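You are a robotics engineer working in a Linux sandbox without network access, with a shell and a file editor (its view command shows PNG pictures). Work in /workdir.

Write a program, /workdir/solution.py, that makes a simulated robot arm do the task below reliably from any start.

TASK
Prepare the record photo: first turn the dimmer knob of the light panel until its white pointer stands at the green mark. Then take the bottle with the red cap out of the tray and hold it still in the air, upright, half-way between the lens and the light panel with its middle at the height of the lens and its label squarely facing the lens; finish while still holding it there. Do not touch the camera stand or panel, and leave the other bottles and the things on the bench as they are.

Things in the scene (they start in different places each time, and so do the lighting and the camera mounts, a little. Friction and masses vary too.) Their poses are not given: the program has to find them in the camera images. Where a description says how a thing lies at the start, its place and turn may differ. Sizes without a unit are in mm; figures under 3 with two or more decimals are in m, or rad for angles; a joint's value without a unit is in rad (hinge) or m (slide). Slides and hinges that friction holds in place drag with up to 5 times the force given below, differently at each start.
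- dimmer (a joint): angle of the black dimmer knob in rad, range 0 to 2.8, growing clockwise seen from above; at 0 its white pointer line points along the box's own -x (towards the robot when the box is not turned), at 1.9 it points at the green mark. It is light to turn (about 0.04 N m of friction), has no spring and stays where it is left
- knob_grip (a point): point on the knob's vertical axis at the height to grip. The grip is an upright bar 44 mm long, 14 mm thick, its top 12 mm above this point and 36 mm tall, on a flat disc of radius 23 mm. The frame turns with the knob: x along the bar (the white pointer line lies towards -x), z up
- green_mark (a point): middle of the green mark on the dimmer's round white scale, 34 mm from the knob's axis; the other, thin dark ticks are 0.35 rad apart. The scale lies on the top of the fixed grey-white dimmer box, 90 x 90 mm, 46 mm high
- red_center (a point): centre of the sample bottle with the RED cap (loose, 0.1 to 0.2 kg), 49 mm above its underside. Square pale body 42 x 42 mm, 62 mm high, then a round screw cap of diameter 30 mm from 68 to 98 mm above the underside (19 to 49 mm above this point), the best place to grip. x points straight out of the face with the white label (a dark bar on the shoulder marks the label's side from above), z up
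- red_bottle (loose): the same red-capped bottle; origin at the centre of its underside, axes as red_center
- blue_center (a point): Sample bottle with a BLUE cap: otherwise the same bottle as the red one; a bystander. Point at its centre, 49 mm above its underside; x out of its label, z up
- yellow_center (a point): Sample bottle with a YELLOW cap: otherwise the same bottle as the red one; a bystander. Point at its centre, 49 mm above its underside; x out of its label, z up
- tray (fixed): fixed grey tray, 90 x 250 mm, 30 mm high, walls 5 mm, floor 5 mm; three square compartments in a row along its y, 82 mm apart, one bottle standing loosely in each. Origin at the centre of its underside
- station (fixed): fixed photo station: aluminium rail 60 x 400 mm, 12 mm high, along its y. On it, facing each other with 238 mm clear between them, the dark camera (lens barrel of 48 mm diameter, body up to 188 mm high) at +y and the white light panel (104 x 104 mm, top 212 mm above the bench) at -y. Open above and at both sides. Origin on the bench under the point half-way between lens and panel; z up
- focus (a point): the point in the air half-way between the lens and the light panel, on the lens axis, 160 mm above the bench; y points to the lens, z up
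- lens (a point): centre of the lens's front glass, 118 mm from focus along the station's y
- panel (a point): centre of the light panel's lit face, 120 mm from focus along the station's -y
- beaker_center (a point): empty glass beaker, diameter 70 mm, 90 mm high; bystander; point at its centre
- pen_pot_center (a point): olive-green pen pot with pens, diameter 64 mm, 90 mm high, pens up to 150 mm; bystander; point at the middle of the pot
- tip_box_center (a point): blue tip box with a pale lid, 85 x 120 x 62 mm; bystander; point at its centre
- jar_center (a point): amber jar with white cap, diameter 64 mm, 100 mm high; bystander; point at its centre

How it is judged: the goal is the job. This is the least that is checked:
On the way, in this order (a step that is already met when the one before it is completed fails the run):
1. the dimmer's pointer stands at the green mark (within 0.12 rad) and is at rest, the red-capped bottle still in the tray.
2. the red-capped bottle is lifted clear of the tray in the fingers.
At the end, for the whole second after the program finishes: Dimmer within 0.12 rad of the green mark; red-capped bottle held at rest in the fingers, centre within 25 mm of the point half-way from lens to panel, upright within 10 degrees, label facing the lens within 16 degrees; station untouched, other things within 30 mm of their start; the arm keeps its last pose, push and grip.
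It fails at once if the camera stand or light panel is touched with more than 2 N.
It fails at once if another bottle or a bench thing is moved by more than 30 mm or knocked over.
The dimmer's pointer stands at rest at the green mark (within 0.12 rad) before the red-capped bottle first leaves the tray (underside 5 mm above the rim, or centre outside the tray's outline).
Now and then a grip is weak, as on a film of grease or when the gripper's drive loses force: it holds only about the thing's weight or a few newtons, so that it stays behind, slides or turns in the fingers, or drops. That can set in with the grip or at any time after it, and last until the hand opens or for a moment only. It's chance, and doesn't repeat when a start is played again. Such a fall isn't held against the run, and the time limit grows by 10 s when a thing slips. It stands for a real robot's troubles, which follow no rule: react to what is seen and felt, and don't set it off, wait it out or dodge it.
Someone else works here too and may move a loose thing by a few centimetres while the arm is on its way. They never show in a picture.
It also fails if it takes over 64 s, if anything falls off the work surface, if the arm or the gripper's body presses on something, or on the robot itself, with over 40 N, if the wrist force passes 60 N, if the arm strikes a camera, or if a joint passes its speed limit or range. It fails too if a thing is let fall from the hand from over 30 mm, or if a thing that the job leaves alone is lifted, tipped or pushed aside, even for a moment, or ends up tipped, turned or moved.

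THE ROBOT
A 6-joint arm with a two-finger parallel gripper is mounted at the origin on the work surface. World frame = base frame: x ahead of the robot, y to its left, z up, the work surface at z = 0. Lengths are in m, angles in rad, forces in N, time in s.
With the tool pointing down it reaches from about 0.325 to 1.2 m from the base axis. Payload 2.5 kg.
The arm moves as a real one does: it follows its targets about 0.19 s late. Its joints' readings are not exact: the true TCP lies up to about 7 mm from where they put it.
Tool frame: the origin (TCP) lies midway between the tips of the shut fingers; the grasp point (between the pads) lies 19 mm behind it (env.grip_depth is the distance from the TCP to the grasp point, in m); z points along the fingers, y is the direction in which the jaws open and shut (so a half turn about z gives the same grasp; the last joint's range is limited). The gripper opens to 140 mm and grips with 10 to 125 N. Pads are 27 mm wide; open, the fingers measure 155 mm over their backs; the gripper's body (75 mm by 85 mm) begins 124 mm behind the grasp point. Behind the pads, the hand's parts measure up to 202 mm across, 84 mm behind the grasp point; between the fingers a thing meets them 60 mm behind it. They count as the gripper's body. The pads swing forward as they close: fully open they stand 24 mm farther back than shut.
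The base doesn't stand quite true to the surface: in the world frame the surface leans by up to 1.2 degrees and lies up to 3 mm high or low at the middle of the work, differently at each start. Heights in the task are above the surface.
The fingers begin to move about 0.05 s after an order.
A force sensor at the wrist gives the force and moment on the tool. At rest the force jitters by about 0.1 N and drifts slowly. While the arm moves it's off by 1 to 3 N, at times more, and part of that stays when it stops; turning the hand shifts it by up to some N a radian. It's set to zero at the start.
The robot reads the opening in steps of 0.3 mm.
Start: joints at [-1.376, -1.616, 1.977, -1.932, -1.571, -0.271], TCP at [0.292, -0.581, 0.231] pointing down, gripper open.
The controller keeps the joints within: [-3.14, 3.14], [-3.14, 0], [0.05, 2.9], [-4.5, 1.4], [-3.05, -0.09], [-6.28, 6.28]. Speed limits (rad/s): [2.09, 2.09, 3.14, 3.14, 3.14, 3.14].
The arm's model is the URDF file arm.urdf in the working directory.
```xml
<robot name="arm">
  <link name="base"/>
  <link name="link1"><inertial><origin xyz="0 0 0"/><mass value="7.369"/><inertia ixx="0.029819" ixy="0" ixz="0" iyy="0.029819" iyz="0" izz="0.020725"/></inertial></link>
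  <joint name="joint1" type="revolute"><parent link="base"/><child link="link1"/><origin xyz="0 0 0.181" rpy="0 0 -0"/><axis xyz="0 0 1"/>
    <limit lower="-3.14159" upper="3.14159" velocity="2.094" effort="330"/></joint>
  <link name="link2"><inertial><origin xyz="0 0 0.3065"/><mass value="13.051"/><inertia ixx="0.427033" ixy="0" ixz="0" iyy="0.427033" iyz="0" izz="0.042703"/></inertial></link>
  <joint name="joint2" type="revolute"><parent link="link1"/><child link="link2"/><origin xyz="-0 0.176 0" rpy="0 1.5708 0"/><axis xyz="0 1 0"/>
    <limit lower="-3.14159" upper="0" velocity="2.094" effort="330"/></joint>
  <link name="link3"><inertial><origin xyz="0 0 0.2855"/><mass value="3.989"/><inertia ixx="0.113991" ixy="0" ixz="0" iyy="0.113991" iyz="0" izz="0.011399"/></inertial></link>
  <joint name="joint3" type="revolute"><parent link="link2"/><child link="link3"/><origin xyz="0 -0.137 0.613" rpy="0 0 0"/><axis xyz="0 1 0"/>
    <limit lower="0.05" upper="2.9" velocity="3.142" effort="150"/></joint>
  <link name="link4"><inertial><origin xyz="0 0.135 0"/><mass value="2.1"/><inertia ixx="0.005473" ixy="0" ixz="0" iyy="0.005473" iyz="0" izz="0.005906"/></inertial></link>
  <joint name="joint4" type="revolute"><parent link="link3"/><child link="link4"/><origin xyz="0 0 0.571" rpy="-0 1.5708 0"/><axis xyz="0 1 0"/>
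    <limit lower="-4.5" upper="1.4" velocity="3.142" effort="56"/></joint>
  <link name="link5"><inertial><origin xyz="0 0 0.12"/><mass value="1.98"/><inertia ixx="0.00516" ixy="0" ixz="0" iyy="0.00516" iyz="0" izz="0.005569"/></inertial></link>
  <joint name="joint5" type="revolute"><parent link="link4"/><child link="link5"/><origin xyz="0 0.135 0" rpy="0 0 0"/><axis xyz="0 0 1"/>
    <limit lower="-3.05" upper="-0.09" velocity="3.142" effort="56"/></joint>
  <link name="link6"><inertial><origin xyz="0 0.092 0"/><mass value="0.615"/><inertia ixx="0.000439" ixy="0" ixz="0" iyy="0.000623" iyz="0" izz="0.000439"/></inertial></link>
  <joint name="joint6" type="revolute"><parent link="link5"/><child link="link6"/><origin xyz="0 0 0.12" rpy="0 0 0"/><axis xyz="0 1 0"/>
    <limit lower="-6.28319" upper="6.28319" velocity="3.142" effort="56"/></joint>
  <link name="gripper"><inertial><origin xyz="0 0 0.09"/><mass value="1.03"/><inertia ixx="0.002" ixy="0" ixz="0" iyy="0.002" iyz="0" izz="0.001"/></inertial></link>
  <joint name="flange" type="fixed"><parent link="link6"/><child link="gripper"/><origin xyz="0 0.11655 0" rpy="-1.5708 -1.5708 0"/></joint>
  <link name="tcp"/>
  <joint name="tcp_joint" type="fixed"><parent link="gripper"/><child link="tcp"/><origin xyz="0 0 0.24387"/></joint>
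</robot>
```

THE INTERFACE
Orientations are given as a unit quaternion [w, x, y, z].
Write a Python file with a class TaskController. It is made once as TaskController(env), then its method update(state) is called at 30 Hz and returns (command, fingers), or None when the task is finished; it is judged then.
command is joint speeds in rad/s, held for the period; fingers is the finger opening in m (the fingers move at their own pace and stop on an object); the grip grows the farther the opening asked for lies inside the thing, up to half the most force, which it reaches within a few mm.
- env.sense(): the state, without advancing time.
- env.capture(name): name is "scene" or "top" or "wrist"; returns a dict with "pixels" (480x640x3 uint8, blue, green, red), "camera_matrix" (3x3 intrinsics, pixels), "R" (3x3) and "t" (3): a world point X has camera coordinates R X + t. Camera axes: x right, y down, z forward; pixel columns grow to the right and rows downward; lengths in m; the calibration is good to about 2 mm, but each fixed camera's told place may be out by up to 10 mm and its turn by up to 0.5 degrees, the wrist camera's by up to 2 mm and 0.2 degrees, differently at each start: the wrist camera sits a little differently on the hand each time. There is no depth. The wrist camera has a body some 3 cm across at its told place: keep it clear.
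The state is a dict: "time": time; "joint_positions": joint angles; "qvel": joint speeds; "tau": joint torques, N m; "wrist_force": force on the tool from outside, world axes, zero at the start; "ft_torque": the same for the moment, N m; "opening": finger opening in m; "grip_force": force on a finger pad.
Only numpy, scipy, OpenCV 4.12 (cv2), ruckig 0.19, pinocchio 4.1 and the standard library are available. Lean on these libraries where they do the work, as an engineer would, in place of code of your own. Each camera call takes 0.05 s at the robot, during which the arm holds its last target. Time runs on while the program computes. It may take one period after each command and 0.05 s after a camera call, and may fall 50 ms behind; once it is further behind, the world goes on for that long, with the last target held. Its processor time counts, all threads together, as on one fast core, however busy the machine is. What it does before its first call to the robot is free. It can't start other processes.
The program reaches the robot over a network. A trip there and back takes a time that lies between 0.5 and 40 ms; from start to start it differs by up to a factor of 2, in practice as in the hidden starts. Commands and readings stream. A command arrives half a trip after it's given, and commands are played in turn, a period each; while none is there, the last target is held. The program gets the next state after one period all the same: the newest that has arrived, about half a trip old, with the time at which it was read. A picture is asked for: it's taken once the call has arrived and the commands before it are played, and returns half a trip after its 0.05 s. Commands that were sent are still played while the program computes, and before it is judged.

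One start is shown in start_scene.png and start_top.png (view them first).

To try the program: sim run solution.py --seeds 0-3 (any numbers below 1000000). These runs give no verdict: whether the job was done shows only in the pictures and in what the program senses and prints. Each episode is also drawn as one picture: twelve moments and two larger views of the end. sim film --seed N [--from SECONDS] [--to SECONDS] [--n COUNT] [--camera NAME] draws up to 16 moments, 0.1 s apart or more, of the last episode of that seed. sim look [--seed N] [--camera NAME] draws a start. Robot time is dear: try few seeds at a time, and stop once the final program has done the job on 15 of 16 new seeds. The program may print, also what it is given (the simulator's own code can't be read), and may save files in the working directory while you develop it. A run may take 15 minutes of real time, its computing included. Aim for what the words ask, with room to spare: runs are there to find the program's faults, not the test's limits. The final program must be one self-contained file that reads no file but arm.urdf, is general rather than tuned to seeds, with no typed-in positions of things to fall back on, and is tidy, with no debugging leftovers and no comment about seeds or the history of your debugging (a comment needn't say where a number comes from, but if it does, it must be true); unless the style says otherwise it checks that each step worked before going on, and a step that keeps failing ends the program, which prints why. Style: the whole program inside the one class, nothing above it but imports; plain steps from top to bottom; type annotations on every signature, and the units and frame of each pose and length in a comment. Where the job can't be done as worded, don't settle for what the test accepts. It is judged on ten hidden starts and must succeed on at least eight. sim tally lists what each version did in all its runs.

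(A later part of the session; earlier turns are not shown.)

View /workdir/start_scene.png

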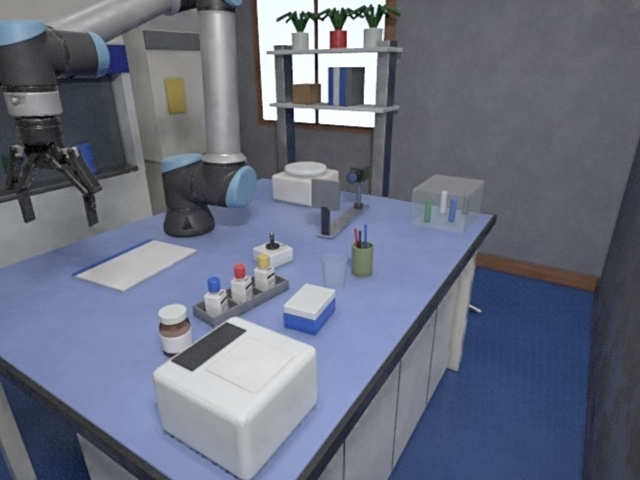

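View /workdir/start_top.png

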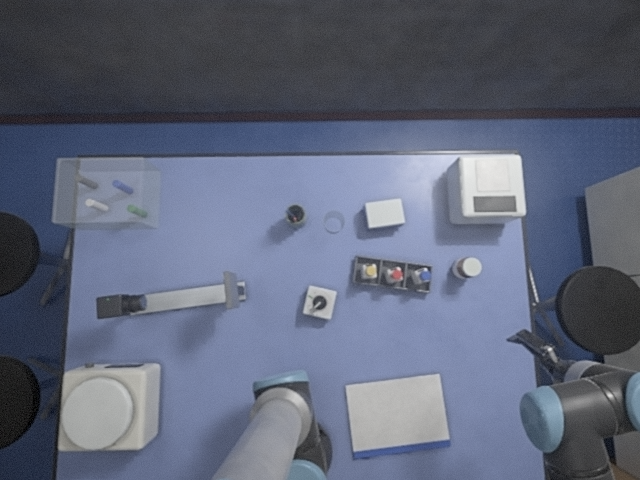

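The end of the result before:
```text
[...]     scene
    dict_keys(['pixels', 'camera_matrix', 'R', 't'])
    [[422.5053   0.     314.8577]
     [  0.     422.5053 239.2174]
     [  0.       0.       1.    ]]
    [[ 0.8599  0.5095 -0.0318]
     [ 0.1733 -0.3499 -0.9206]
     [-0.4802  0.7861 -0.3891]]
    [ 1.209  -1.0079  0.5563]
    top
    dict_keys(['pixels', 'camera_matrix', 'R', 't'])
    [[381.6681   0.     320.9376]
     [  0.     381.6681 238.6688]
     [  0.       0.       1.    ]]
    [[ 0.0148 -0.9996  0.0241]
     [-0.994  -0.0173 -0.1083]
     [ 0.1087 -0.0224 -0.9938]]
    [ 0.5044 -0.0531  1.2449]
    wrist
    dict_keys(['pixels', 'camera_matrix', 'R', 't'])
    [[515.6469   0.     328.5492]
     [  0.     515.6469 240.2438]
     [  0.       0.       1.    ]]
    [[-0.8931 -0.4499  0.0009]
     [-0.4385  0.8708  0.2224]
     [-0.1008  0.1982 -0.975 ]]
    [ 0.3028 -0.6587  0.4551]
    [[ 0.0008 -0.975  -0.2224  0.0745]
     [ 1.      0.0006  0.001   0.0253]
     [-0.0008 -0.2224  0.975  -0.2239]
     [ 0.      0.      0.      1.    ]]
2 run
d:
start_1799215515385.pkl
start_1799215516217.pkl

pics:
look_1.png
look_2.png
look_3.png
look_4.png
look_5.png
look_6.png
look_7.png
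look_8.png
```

```bash
cd /workdir; mkdir -p looks; for s in $(seq 10 49); do p=$(sim look --seed $s --camera top | awk '{print $2}'); mv $p looks/top_$s.png; done; python -c "
import cv2,numpy as np
im=[cv2.imread(f'looks/top_{i}.png')[150:350,80:500] for i in range(10,50)]
for k in range(2):
  cv2.imwrite(f'm{k}.png',np.vstack([np.hstack(im[k*20+r*4:k*20+r*4+4]) for r in range(5)]))"
```

View /workdir/m0.png

View /workdir/m1.png

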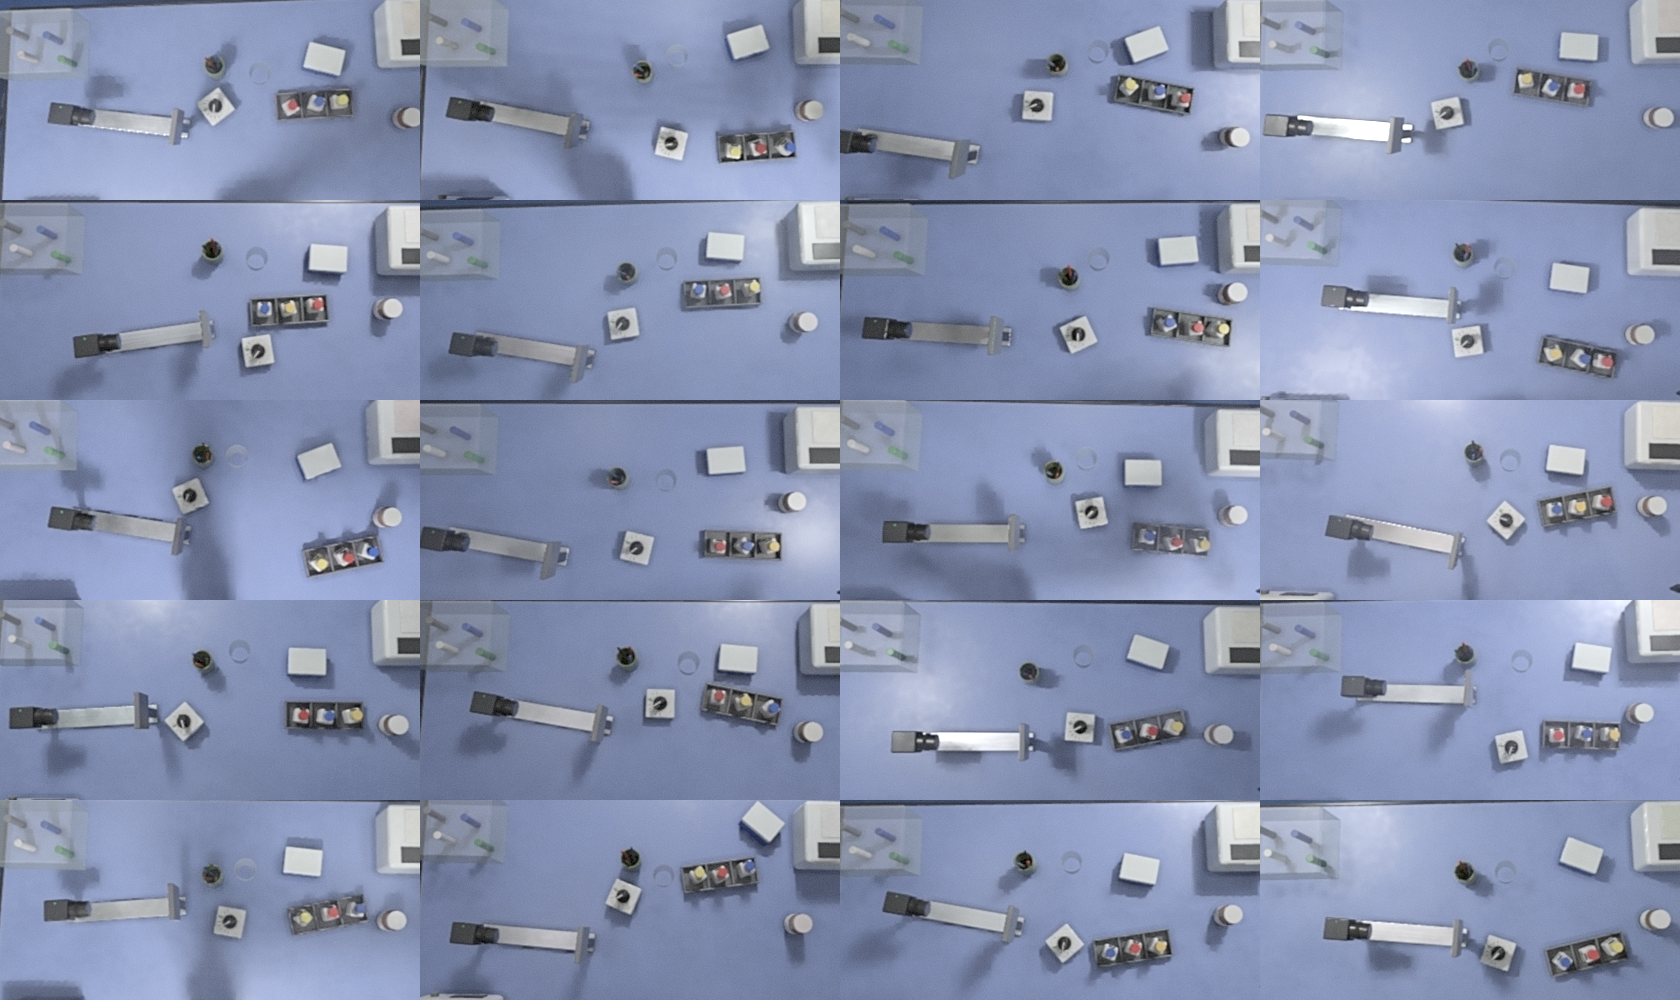

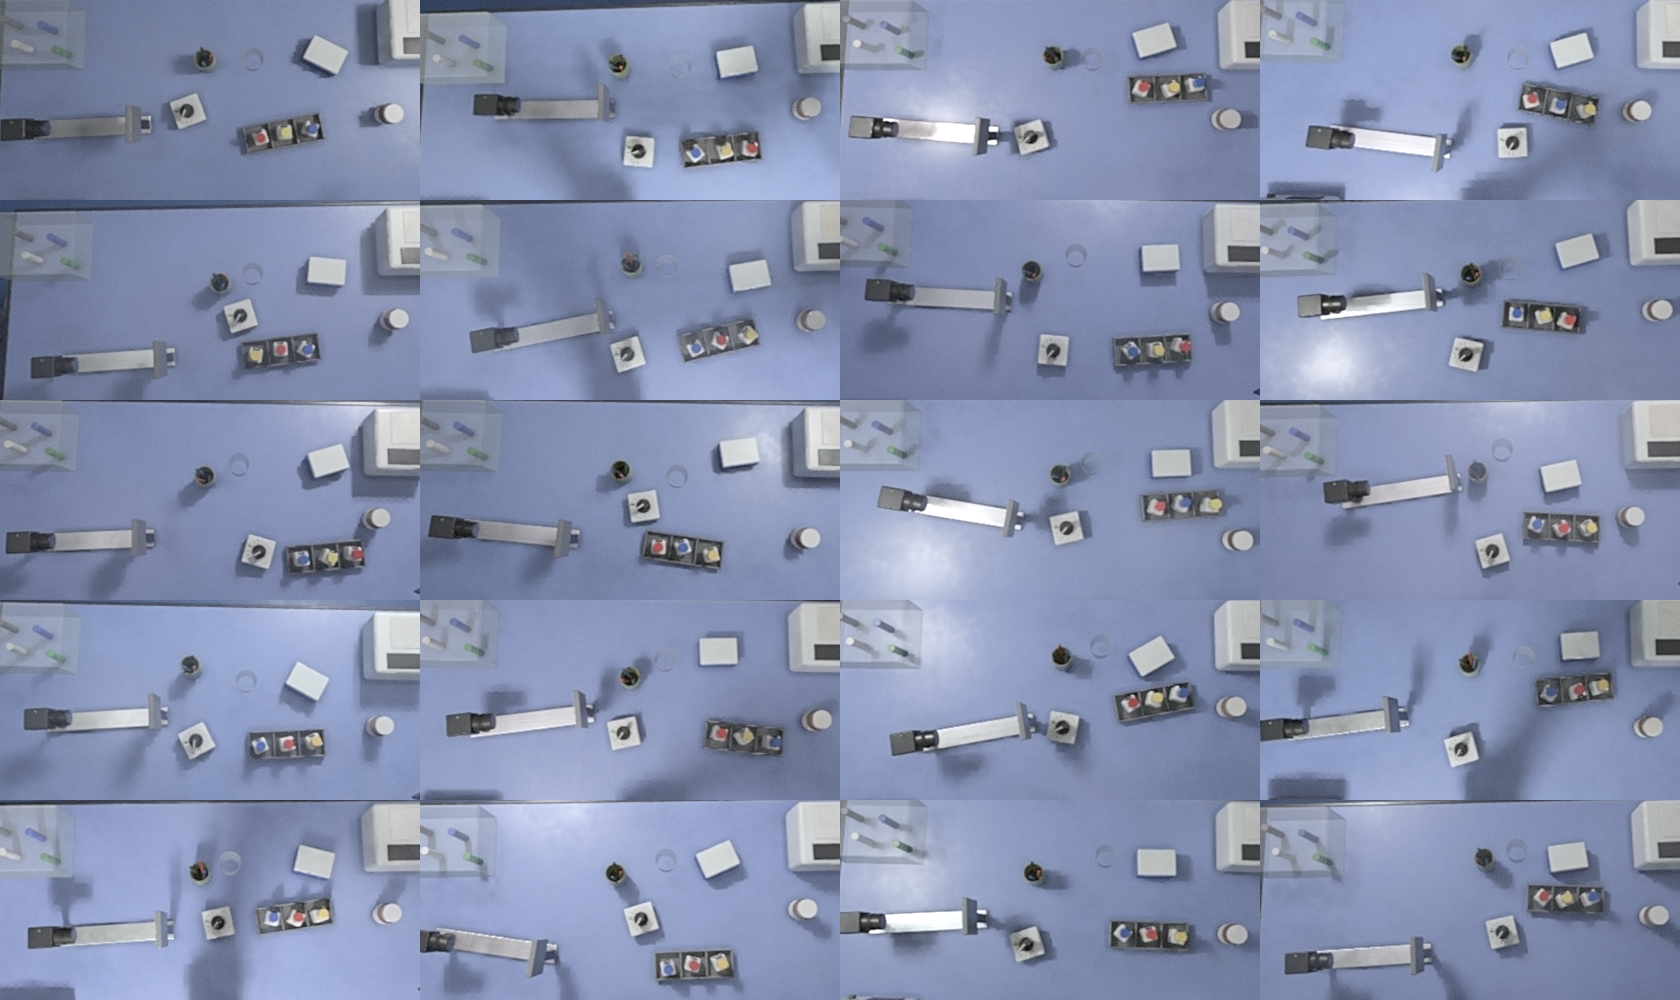

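```bash
cd /workdir; cat > explore.py <<'E'
import numpy as np, pinocchio as pin, pickle, time, cv2, ruckig
np.set_printoptions(precision=4,suppress=True)
def plan(c,z,x0=0.28,x1=0.85,y0=-0.5,y1=0.65,px=0.002):
    P=c['camera_matrix']@np.c_[c['R'],c['t']]
    A=np.array([[0,-px,x1],[-px,0,y1],[0,0,z],[0,0,1]])
    im=cv2.warpPerspective(c['pixels'],P@A,(int((y1-y0)/px),int((x1-x0)/px)),flags=cv2.INTER_LINEAR|cv2.WARP_INVERSE_MAP)
    return im.astype(np.float32),A
def ring(a,b,px=0.002):
    n=int(b/px)+1; r=np.hypot(*np.mgrid[-n:n+1,-n:n+1])*px; k=((r>=a)&(r<=b)).astype(np.float32); return k/k.sum()
def peak(s,A):
    v,u=np.unravel_index(s.argmax(),s.shape); return (A@[u,v,1])[:3]
def coarse(c):
    im,A=plan(c,0.103); red=peak(cv2.filter2D(im[...,2]-im[...,:2].max(2),-1,ring(0,.013)),A)
    im,A=plan(c,0.055); R=np.log(im[...,2]+10); dim=peak(cv2.filter2D(R,-1,ring(.028,.042))-cv2.filter2D(R,-1,ring(0,.02))-3*cv2.filter2D(np.log(im[...,0]+10)-R,-1,ring(.028,.042)),A)
    im,A=plan(c,0.18,y0=.15,x0=.33); cam=peak(-cv2.filter2D(im[...,0],-1,ring(0,.028)),A)
    return red,dim,cam
class TaskController:
    def __init__(s,env):
        s.env=env; s.m=pin.buildModelFromUrdf('arm.urdf'); s.d=s.m.createData(); s.f=s.m.getFrameId('tcp'); s.g=s.run(); s.q=None; s.w=.14; s.o={}
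    def update(s,st):
        s.st=st
        if s.q is None: s.q=np.array(st['joint_positions'])
        return next(s.g,None)
    def fk(s,q):
        pin.framesForwardKinematics(s.m,s.d,q); return s.d.oMf[s.f].copy()
    def ik(s,T,q):
        for i in range(5):
            e=pin.log6(s.fk(q).actInv(T)).vector
            if np.linalg.norm(e)<1e-6:break
            q=q+np.linalg.solve(pin.computeFrameJacobian(s.m,s.d,q,s.f),e)
        return q
    def move(s,p,yaw):
        R=pin.exp3(np.array([0,0,yaw]))@np.diag([1.,-1,-1]); T=s.fk(s.q); w=pin.log3(R@T.rotation.T); dp=np.array(p)-T.translation
        L=max(np.linalg.norm(dp)/.5,np.linalg.norm(w)/1.6,1e-3)
        i=ruckig.InputParameter(1); i.target_position=[L]; i.max_velocity=[1];i.max_acceleration=[2.5];i.max_jerk=[15]
        tr=ruckig.Trajectory(1); ruckig.Ruckig(1).calculate(i,tr)
        for t in np.arange(1/30,tr.duration+1/30,1/30):
            a=tr.at_time(min(t,tr.duration))[0][0]/L
            q=s.ik(pin.SE3(pin.exp3(w*a)@T.rotation,T.translation+a*dp),s.q); v=(q-s.q)*30; s.q=q
            yield v,s.w
        for k in range(15):
            if k%3==0 and s.verbose: print(k,(s.st['joint_positions']-s.q)*1000,s.st['wrist_force'])
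            yield np.zeros(6),s.w
    def snap(s,n,cam='wrist'):
        s.o[n]=s.env.capture(cam); s.o[n]['q']=s.q.copy()
    def run(s):
        s.verbose=True
        s.snap('top','top'); s.snap('scene','scene')
        red,dim,cam=coarse(s.o['top']); print(red,dim,cam)
        s.w=.05
        yield from s.move([red[0],red[1],.25],-np.pi/2); s.snap('red0'); s.verbose=False
        yield from s.move([red[0],red[1]+.03,.15],-np.pi/2); s.snap('red1'); s.snap('hand50','scene')
        s.w=.03
        yield from s.move([red[0],red[1],.26],-np.pi/2)
        yield from s.move([dim[0],dim[1]+.03,.26],-np.pi/2); s.snap('dim0')
        yield from s.move([cam[0],cam[1]-.09,.30],-np.pi/2); s.snap('st0')
        yield from s.move([cam[0]-.05,cam[1]-.17,.36],0); s.snap('st1')
        yield from s.move([cam[0],cam[1]-.22,.30],np.pi/2); s.snap('st2'); s.snap('hand30','scene')
        pickle.dump(s.o,open('d/ex_%d.pkl'%(time.time()*1000),'wb'))
E
sim run explore.py --seeds 4,17 || sim run explore.py --seeds 4; ls d
```

```text
seed 4: ran (13.97 s)
  peaks (forces smoothed over 0.04 s; joint_speed as a share of its limit): {'wrist_N': 1.93, 'joint_speed': 0.55}
  printed:
    [ 0.644 -0.224  0.103] [0.482 0.054 0.055] [0.656 0.322 0.18 ]
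    0 [-15.8888  -6.8839   7.4244  -0.6389   0.1017 -26.5161] [ 0.1924  2.2787 -0.3034]
    3 [-5.6324 -2.4585  2.6913 -0.2429  0.0553 -9.7963] [ 0.1932  1.8175 -0.017 ]
    6 [-1.8941 -0.8448  0.938  -0.0845  0.0191 -3.4655] [-0.4519  1.8709  0.1321]
    9 [-0.6319 -0.2848  0.3176 -0.0322  0.0082 -1.1961] [-0.5449  1.6146  0.0637]
    12 [-0.2105 -0.0913  0.0985 -0.0116 -0.0022 -0.41  ] [-0.5336  1.4284 -0.0465]
seed 17: ran (13.64 s)
  peaks (forces smoothed over 0.04 s; joint_speed as a share of its limit): {'wrist_N': 1.93, 'joint_speed': 0.55}
  printed:
    [ 0.404 -0.398  0.103] [0.454 0.032 0.055] [0.572 0.36  0.18 ]
    0 [-17.1878   5.9219  -3.0328  -3.1751   0.0785 -42.9302] [1.0894 1.0171 0.8629]
    3 [ -6.1672   2.0296  -1.0804  -1.1746   0.0459 -16.0285] [ 1.8102  0.1052 -0.0387]
    6 [-2.0795  0.6613 -0.3636 -0.4362  0.0207 -5.6978] [ 0.5812 -0.173   0.1984]
    9 [-0.6912  0.2165 -0.1266 -0.1504  0.0114 -1.9842] [0.5409 0.0136 0.14  ]
    12 [-0.2306  0.0698 -0.0443 -0.0514  0.0024 -0.6838] [ 1.0579 -0.0144  0.0149]
seed 4 drawn, picture: /workdir/pics/film_4_4.png
seed 17 drawn, picture: /workdir/pics/film_4_17.png
2 run
ex_1799215832768.pkl
ex_1799215835585.pkl
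start_1799215515385.pkl
start_1799215516217.pkl
```

```bash
cd /workdir; python -c "
import cv2,numpy as np,pickle,glob
for k,f in enumerate(sorted(glob.glob('d/ex_*'))):
  o=pickle.load(open(f,'rb'));im=[o[n]['pixels'] for n in ['red0','red1','dim0','st0','st1','st2']]
  cv2.imwrite(f'm{k}.png',np.vstack([np.hstack(im[:3]),np.hstack(im[3:])]))"
```

View /workdir/m0.png

View /workdir/m1.png

View /workdir/pics/film_4_17.png

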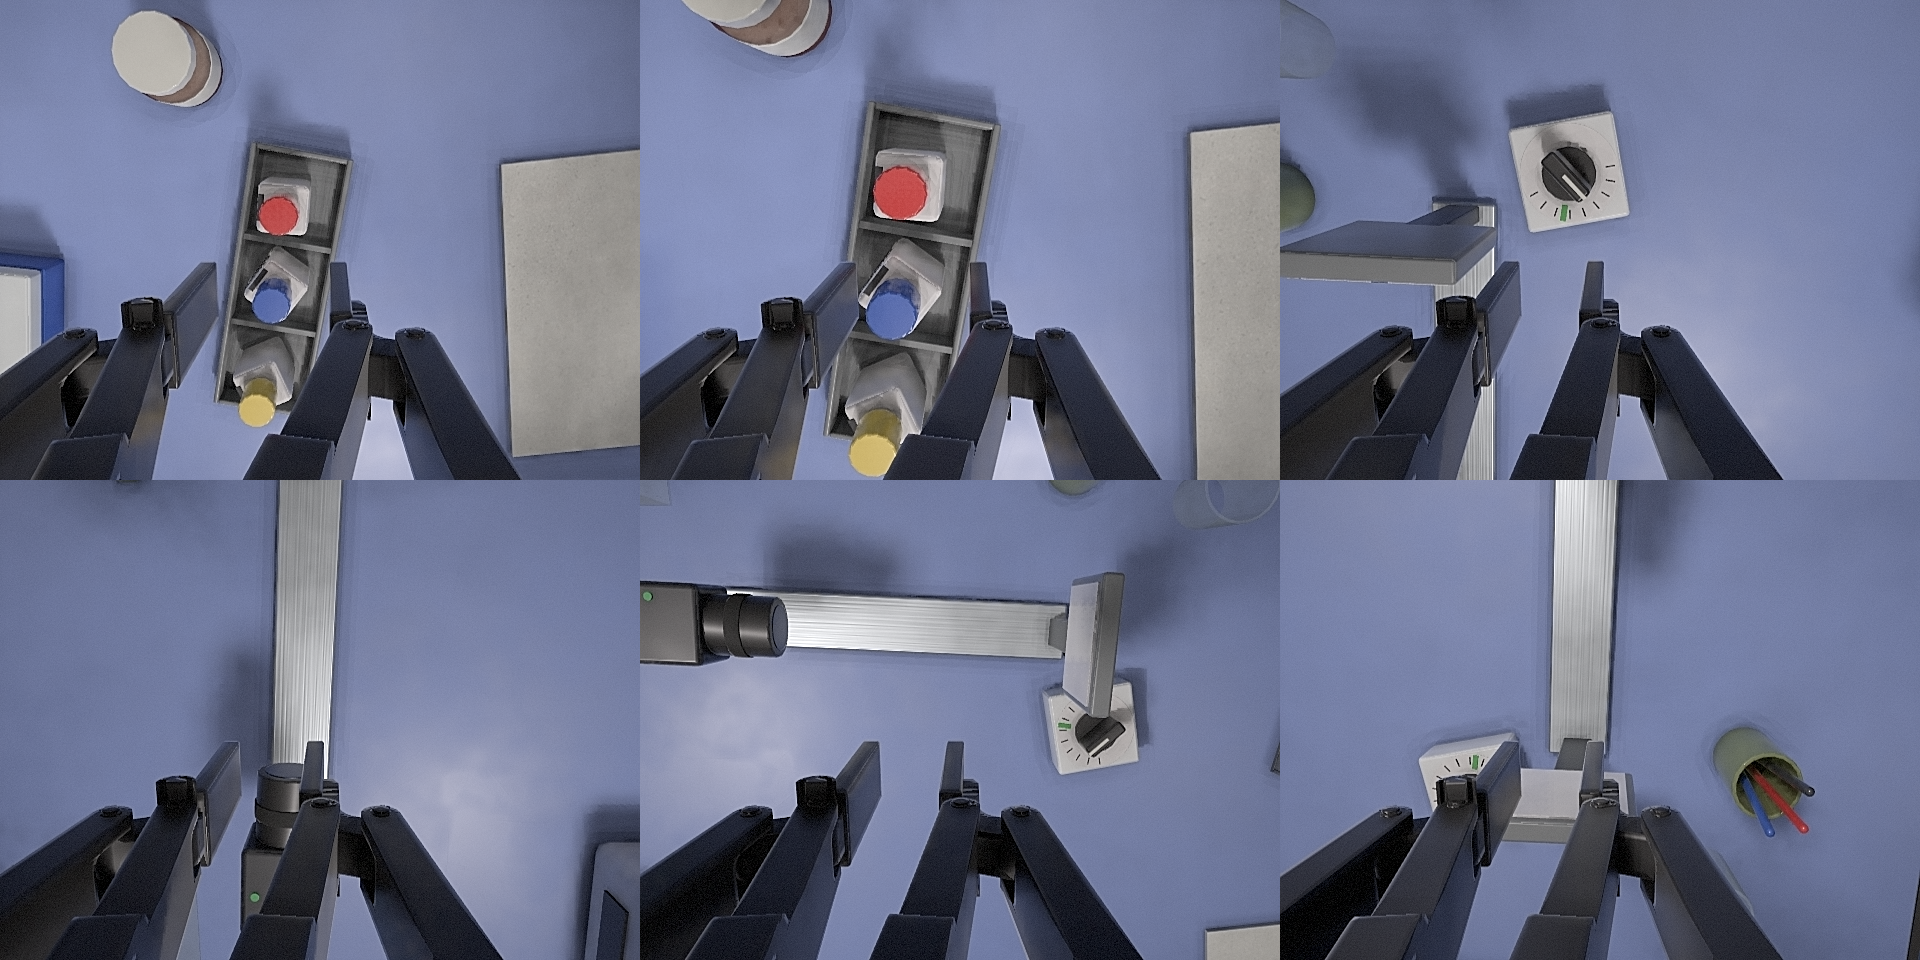

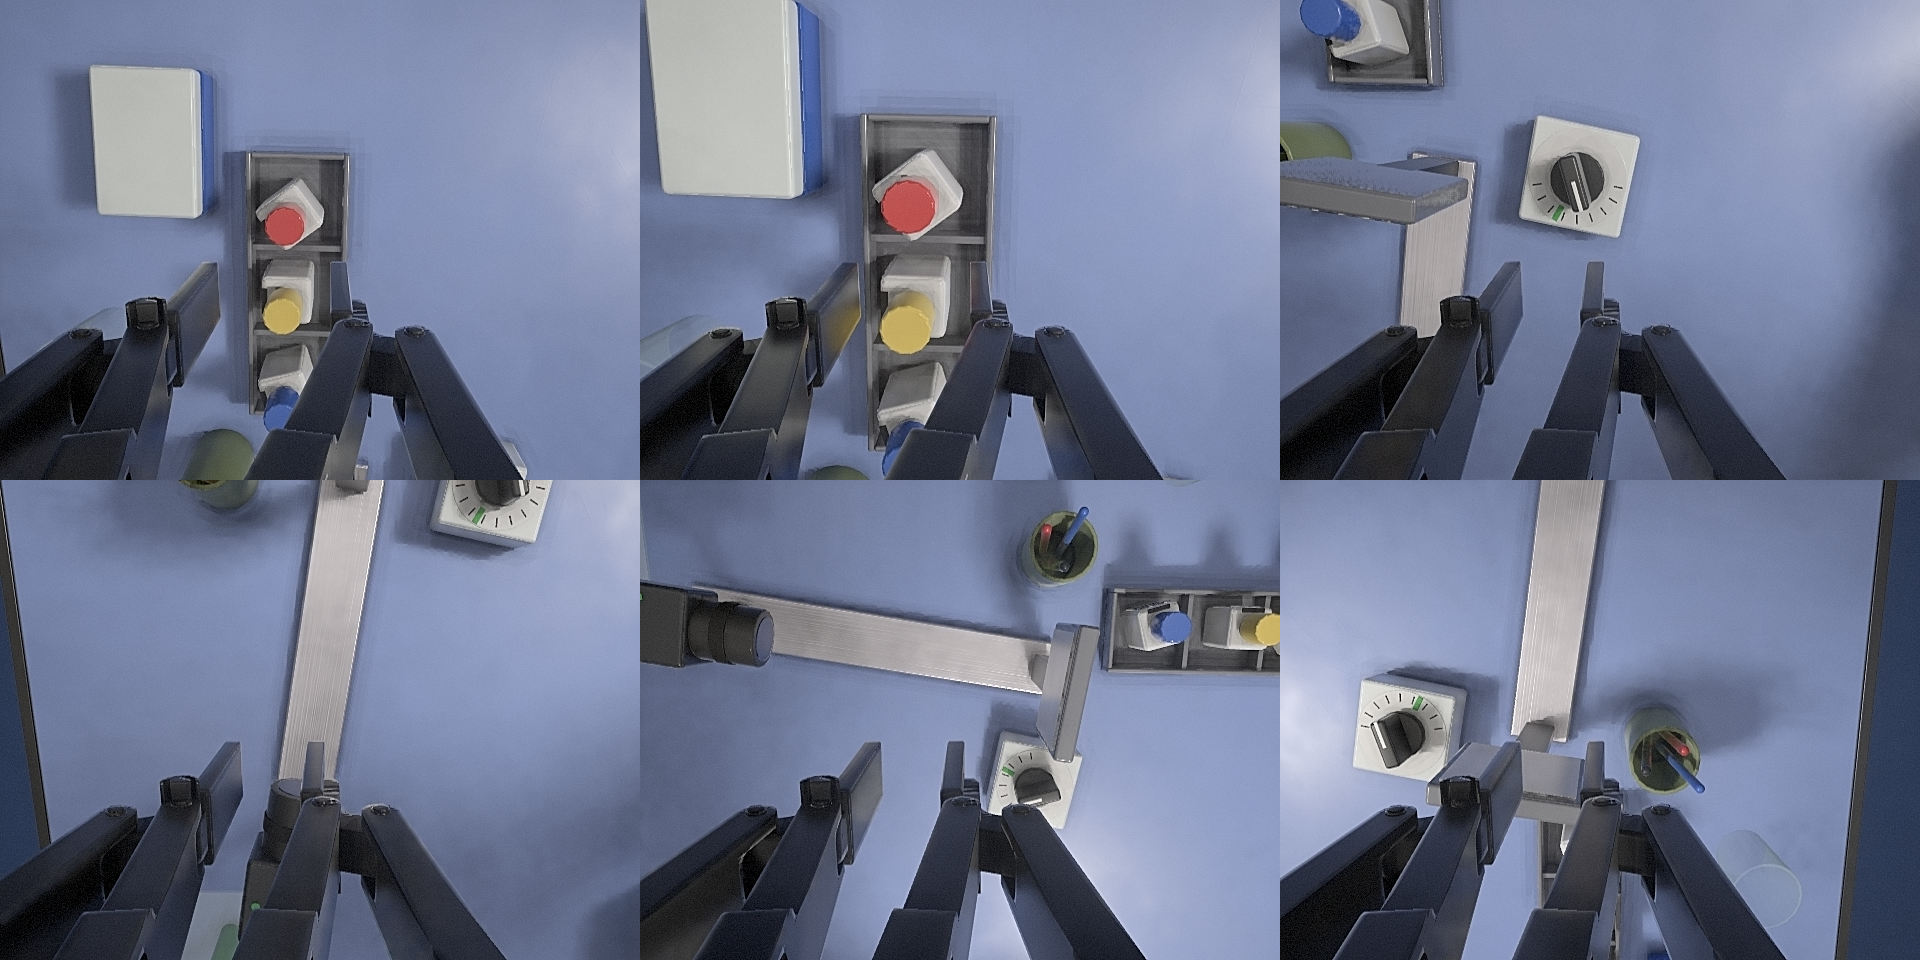

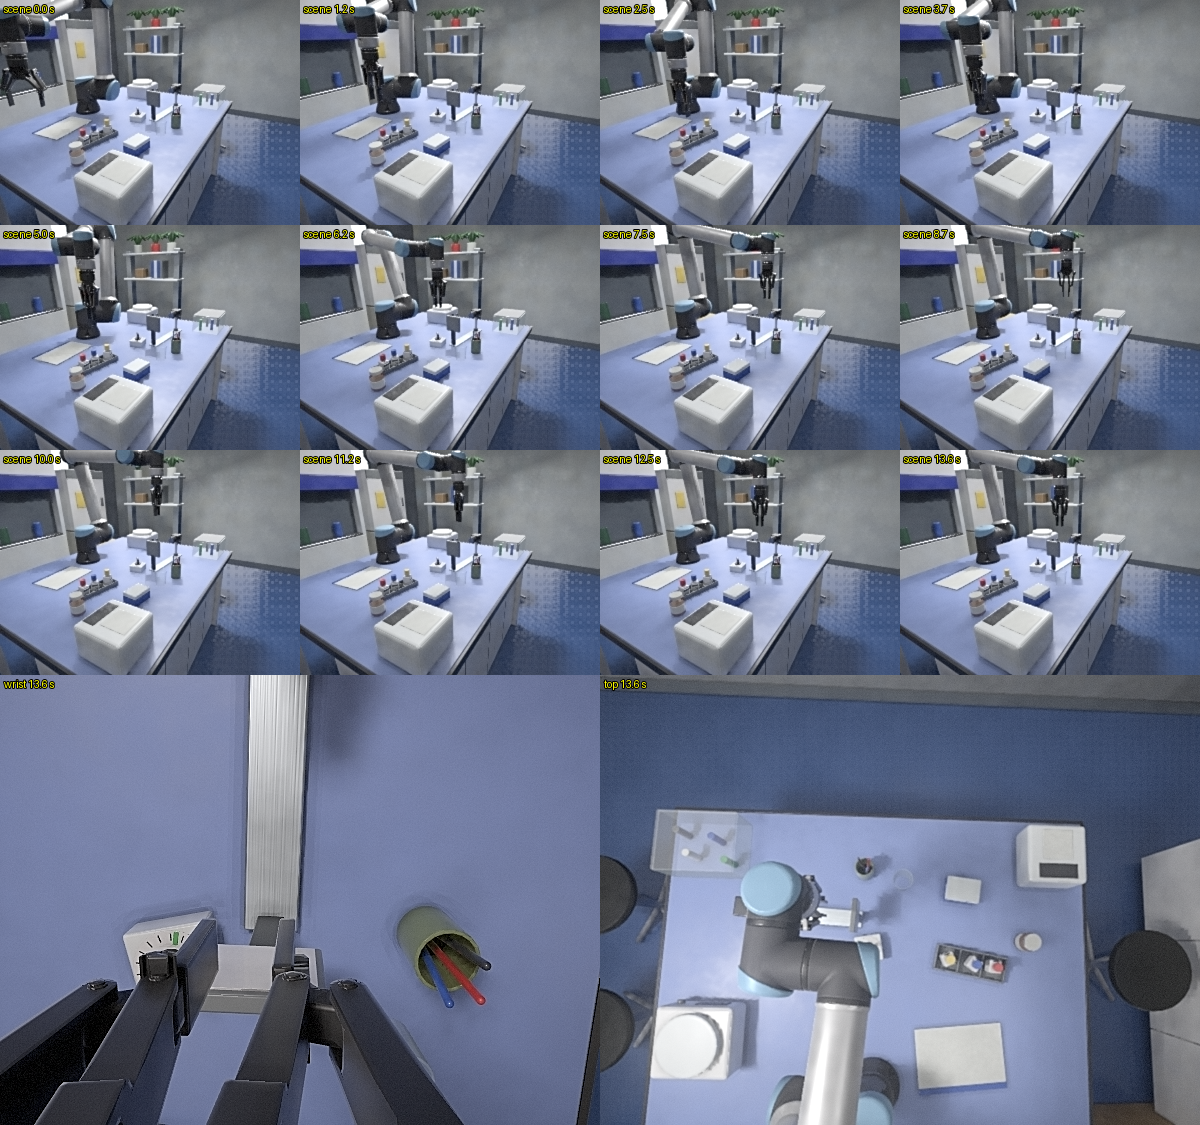

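```bash
cd /workdir; python -c "
import cv2,numpy as np,pickle,glob
rows=[]
for k,f in enumerate(sorted(glob.glob('d/ex_*'))):
  o=pickle.load(open(f,'rb'))
  z=lambda im:cv2.resize(im,(600,600),interpolation=cv2.INTER_CUBIC)
  rows.append(np.hstack([z(o['red1']['pixels'][130:370,150:390]),z(o['dim0']['pixels'][100:250,220:370]),z(o['st1']['pixels'][70:310,330:570])]))
cv2.imwrite('m0.png',np.vstack(rows))
for k,f in enumerate(sorted(glob.glob('d/ex_*'))):
  o=pickle.load(open(f,'rb'))
  rows[k]=np.hstack([z(o['st1']['pixels'][50:250,0:200]),z(o['scene']['pixels'][140:280,280:420]),z(o['hand30']['pixels'][0:160,260:420])])
cv2.imwrite('m1.png',np.vstack(rows))
"
```

View /workdir/m0.png

View /workdir/m1.png

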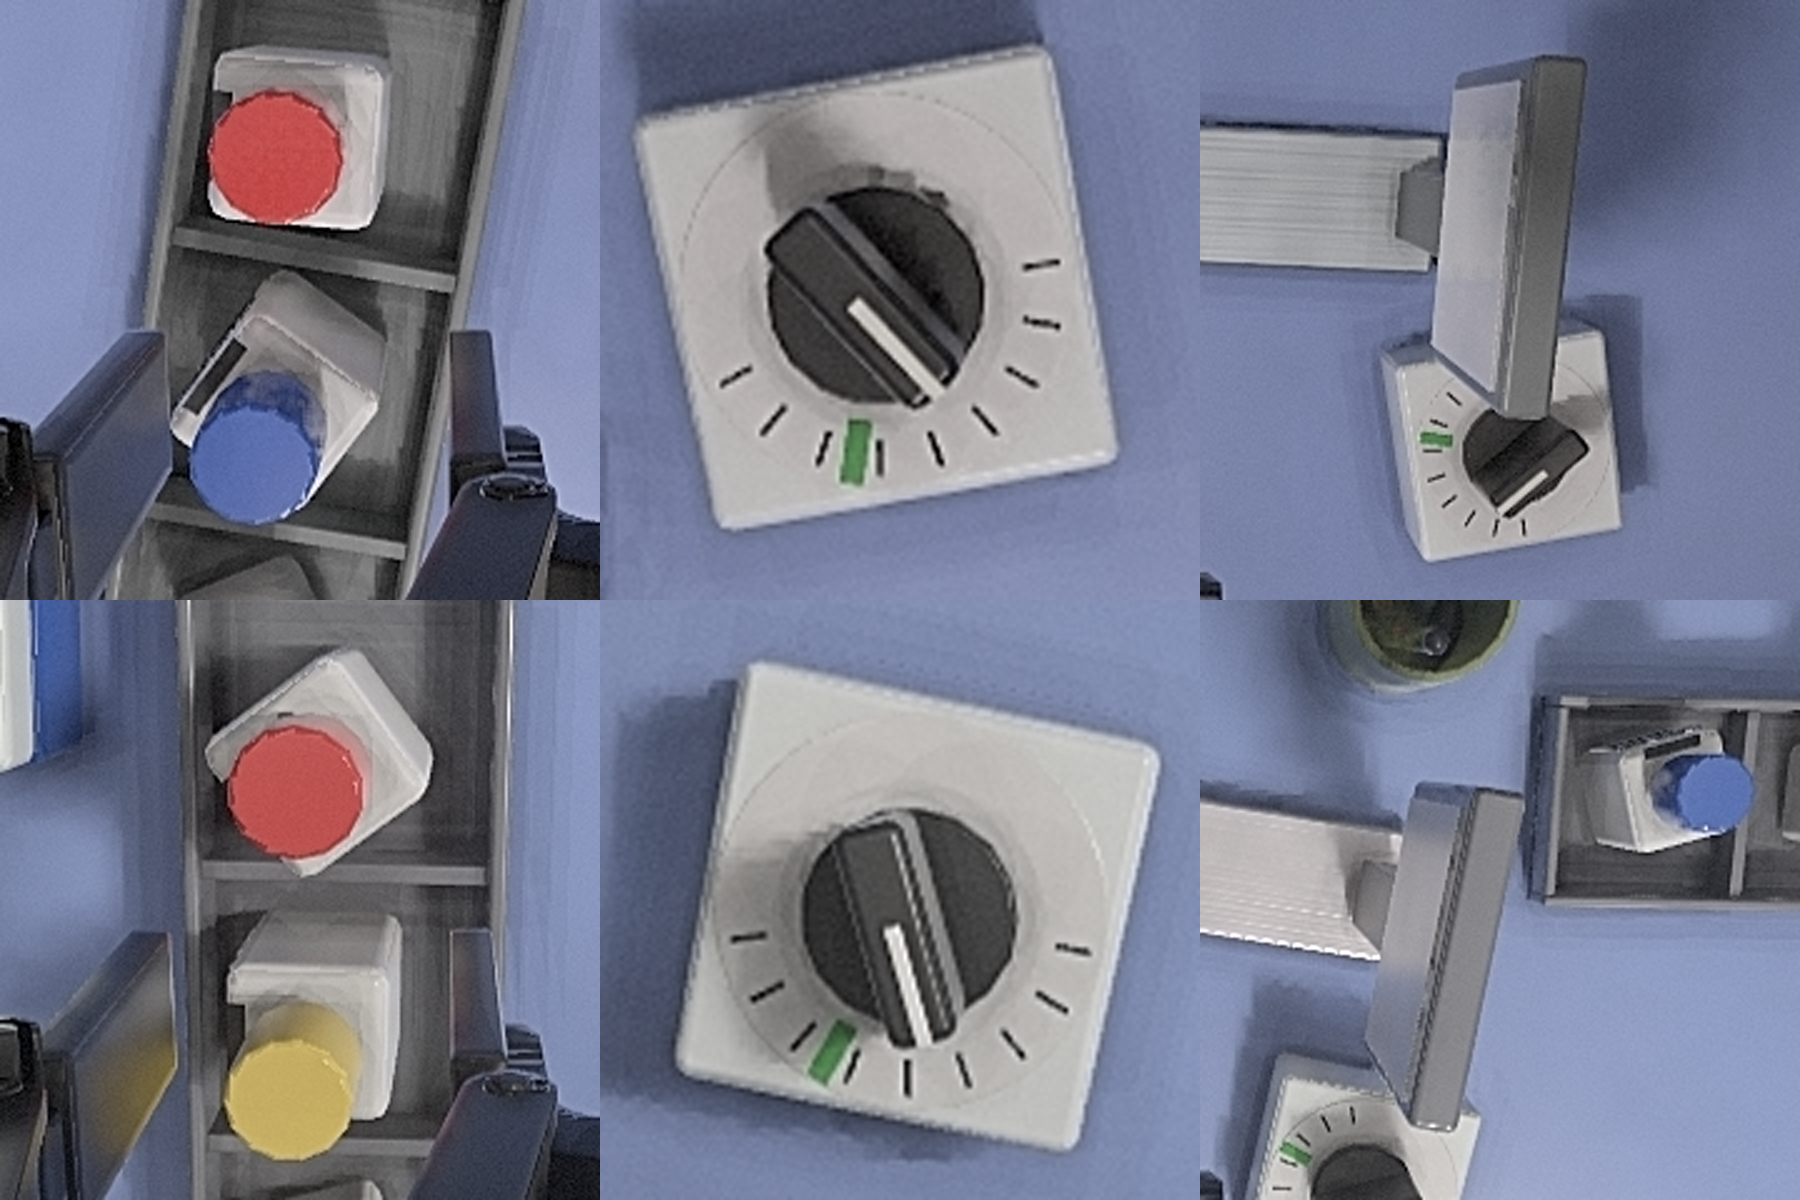

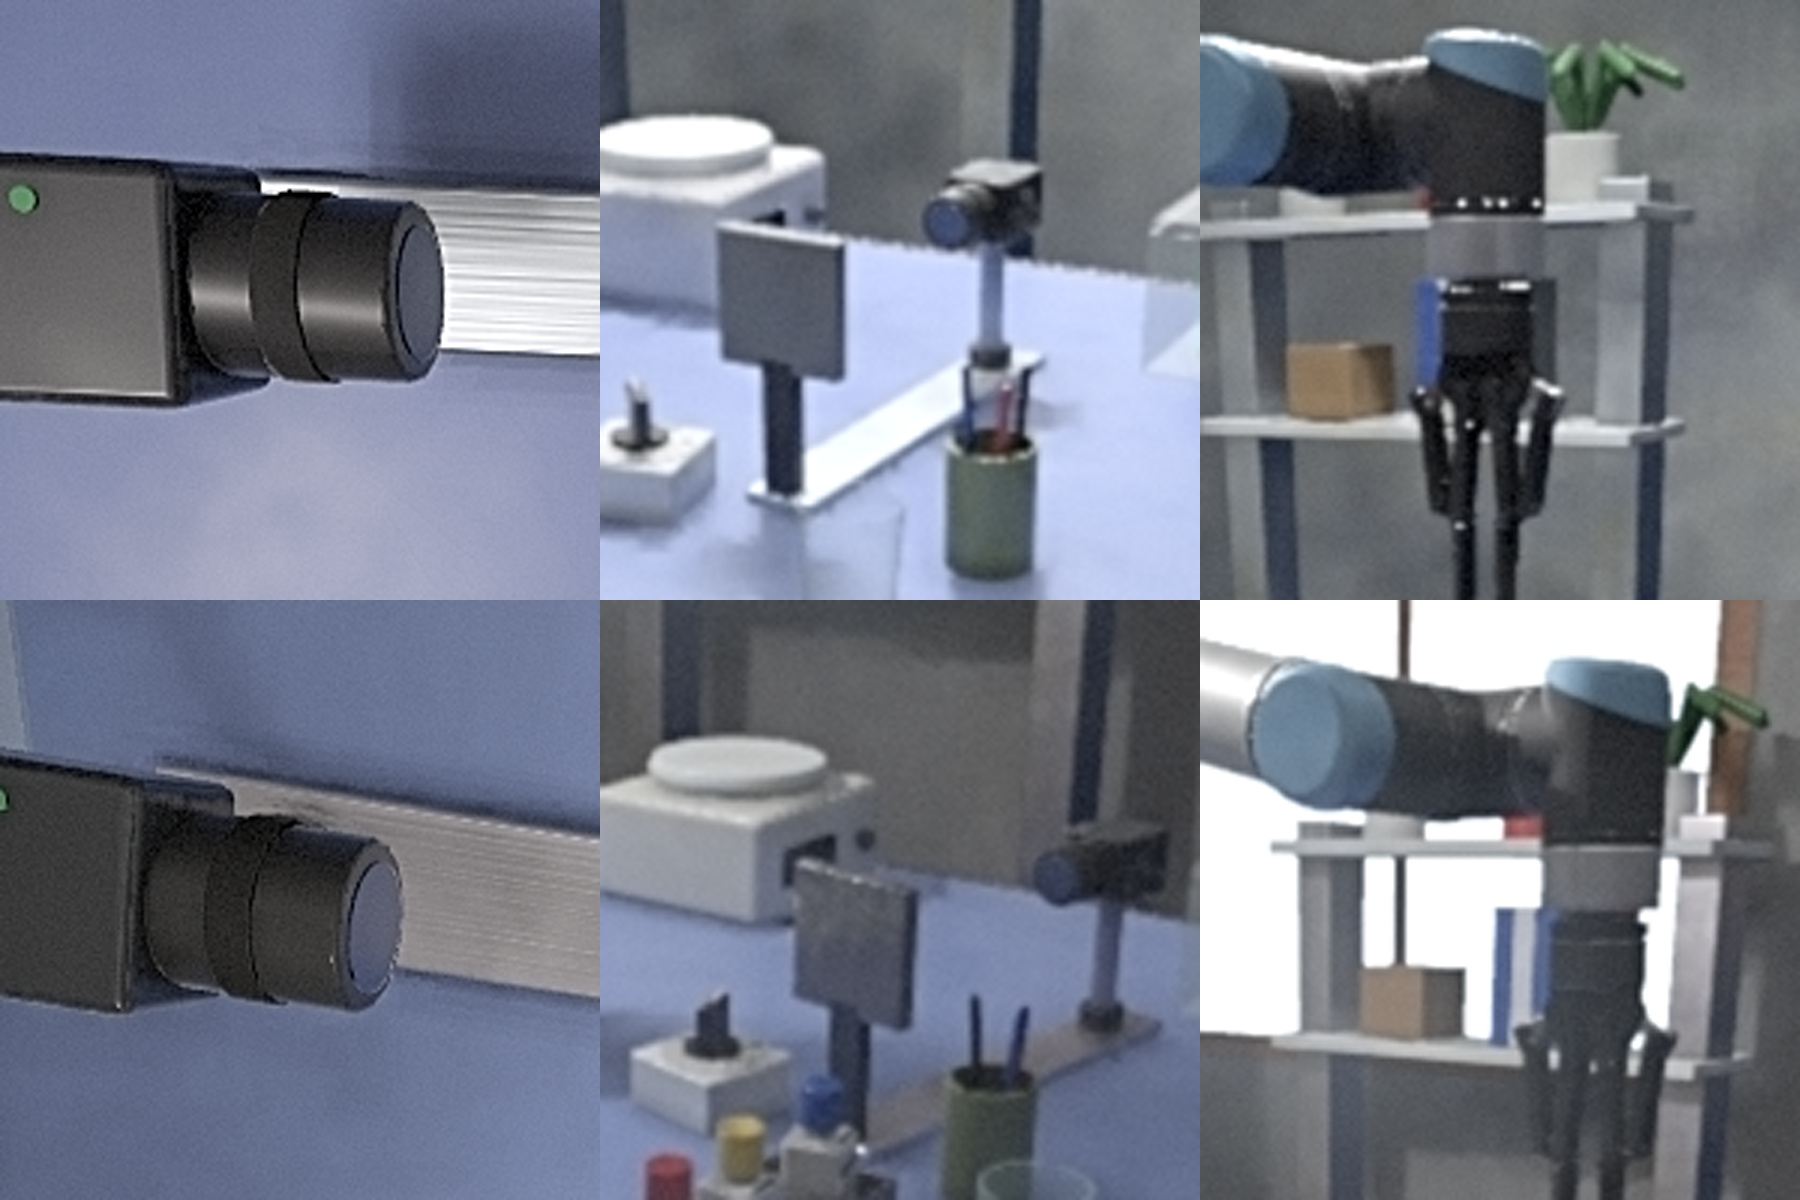

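```bash
cd /workdir; cat > meas.py <<'E'
import cv2,numpy as np,pickle,glob
np.set_printoptions(precision=4,suppress=True)
O=[pickle.load(open(f,'rb')) for f in sorted(glob.glob('d/ex_*'))]
def bp(c,u,v,z):
    C=-c['R'].T@c['t']; d=c['R'].T@np.linalg.solve(c['camera_matrix'],[u,v,1]); return C+d*(z-C[2])/d[2]
Z=lambda u,v,u0,v0,s:(u0+(u+.5)/s-.5,v0+(v+.5)/s-.5)
o=O[0];c=o['st1']
pan=[bp(c,*Z(u-1200,v,330,70,2.5),.212) for u,v in [(1535,55),(1588,57),(1550,419),(1500,417)]]
print(np.array(pan),[np.linalg.norm(pan[i]-pan[i-1]) for i in range(4)])
cam=[bp(c,*Z(u,v,0,50,3),.188) for u,v in [(175,165),(175,403),(0,155),(0,398),(22,198)]]
print(np.array(cam))
print('lens',bp(c,*Z(420,290,0,50,3),.16))
print('rail',[bp(c,u,v,.012) for u,v in [(420,124),(420,178),(150,113),(150,167)]])
c=o['dim0'];print('rail end',[bp(c,u,v,.012) for u,v in [(153,199),(215,199)]])
print('box',np.array([bp(c,*Z(u-600,v,220,100,4),.046) for u,v in [(633,120),(1050,42),(1119,460),(720,531)]]))
print('ptr',np.array([bp(c,*Z(u-600,v,220,100,4),.088) for u,v in [(853,303),(940,393),(762,255),(812,205)]]))
print('disc',np.array([bp(c,*Z(u-600,v,220,100,4),.052) for u,v in [(768,295),(986,295),(856,453)]]))
c=o['top']
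for n,z in [('a',.188)]:
  from explore import plan
  im,A=plan(c,z,x0=.45,x1=.7,y0=0,y1=.5,px=.0005); cv2.imwrite('m0.png',im)
E
python meas.py
```

View /workdir/m0.png

```text
[[0.6175 0.0705 0.212 ]
 [0.617  0.0558 0.212 ]
 [0.514  0.06   0.212 ]
 [0.5146 0.0748 0.212 ]] [np.float64(0.10302076459846282), np.float64(0.014766287743688962), np.float64(0.10309242310678302), np.float64(0.014824285904451619)]
[[0.6094 0.3652 0.188 ]
 [0.5504 0.3721 0.188 ]
 [0.6117 0.4082 0.188 ]
 [0.5517 0.4166 0.188 ]
 [0.6014 0.4042 0.188 ]]
lens [0.5777 0.3171 0.16  ]
rail [array([0.5951, 0.0652, 0.012 ]), array([0.5368, 0.0629, 0.012 ]), array([0.6065, 0.3564, 0.012 ]), array([0.5487, 0.3608, 0.012 ])]
rail end [array([0.59  , 0.0562, 0.012 ]), array([0.5328, 0.0562, 0.012 ])]
box [[ 0.5119 -0.0068  0.046 ]
 [ 0.4254 -0.0226  0.046 ]
 [ 0.4103  0.0647  0.046 ]
 [ 0.4967  0.0804  0.046 ]]
ptr [[0.4633 0.0268 0.088 ]
 [0.4468 0.0442 0.088 ]
 [0.4804 0.0177 0.088 ]
 [0.4707 0.0083 0.088 ]]
disc [[0.4841 0.0288 0.052 ]
 [0.4386 0.0287 0.052 ]
 [0.4664 0.0621 0.052 ]]
[ WARN:0@0.199] global loadsave.cpp:1063 imwrite_ Unsupported depth image for selected encoder is fallbacked to CV_8U.
```

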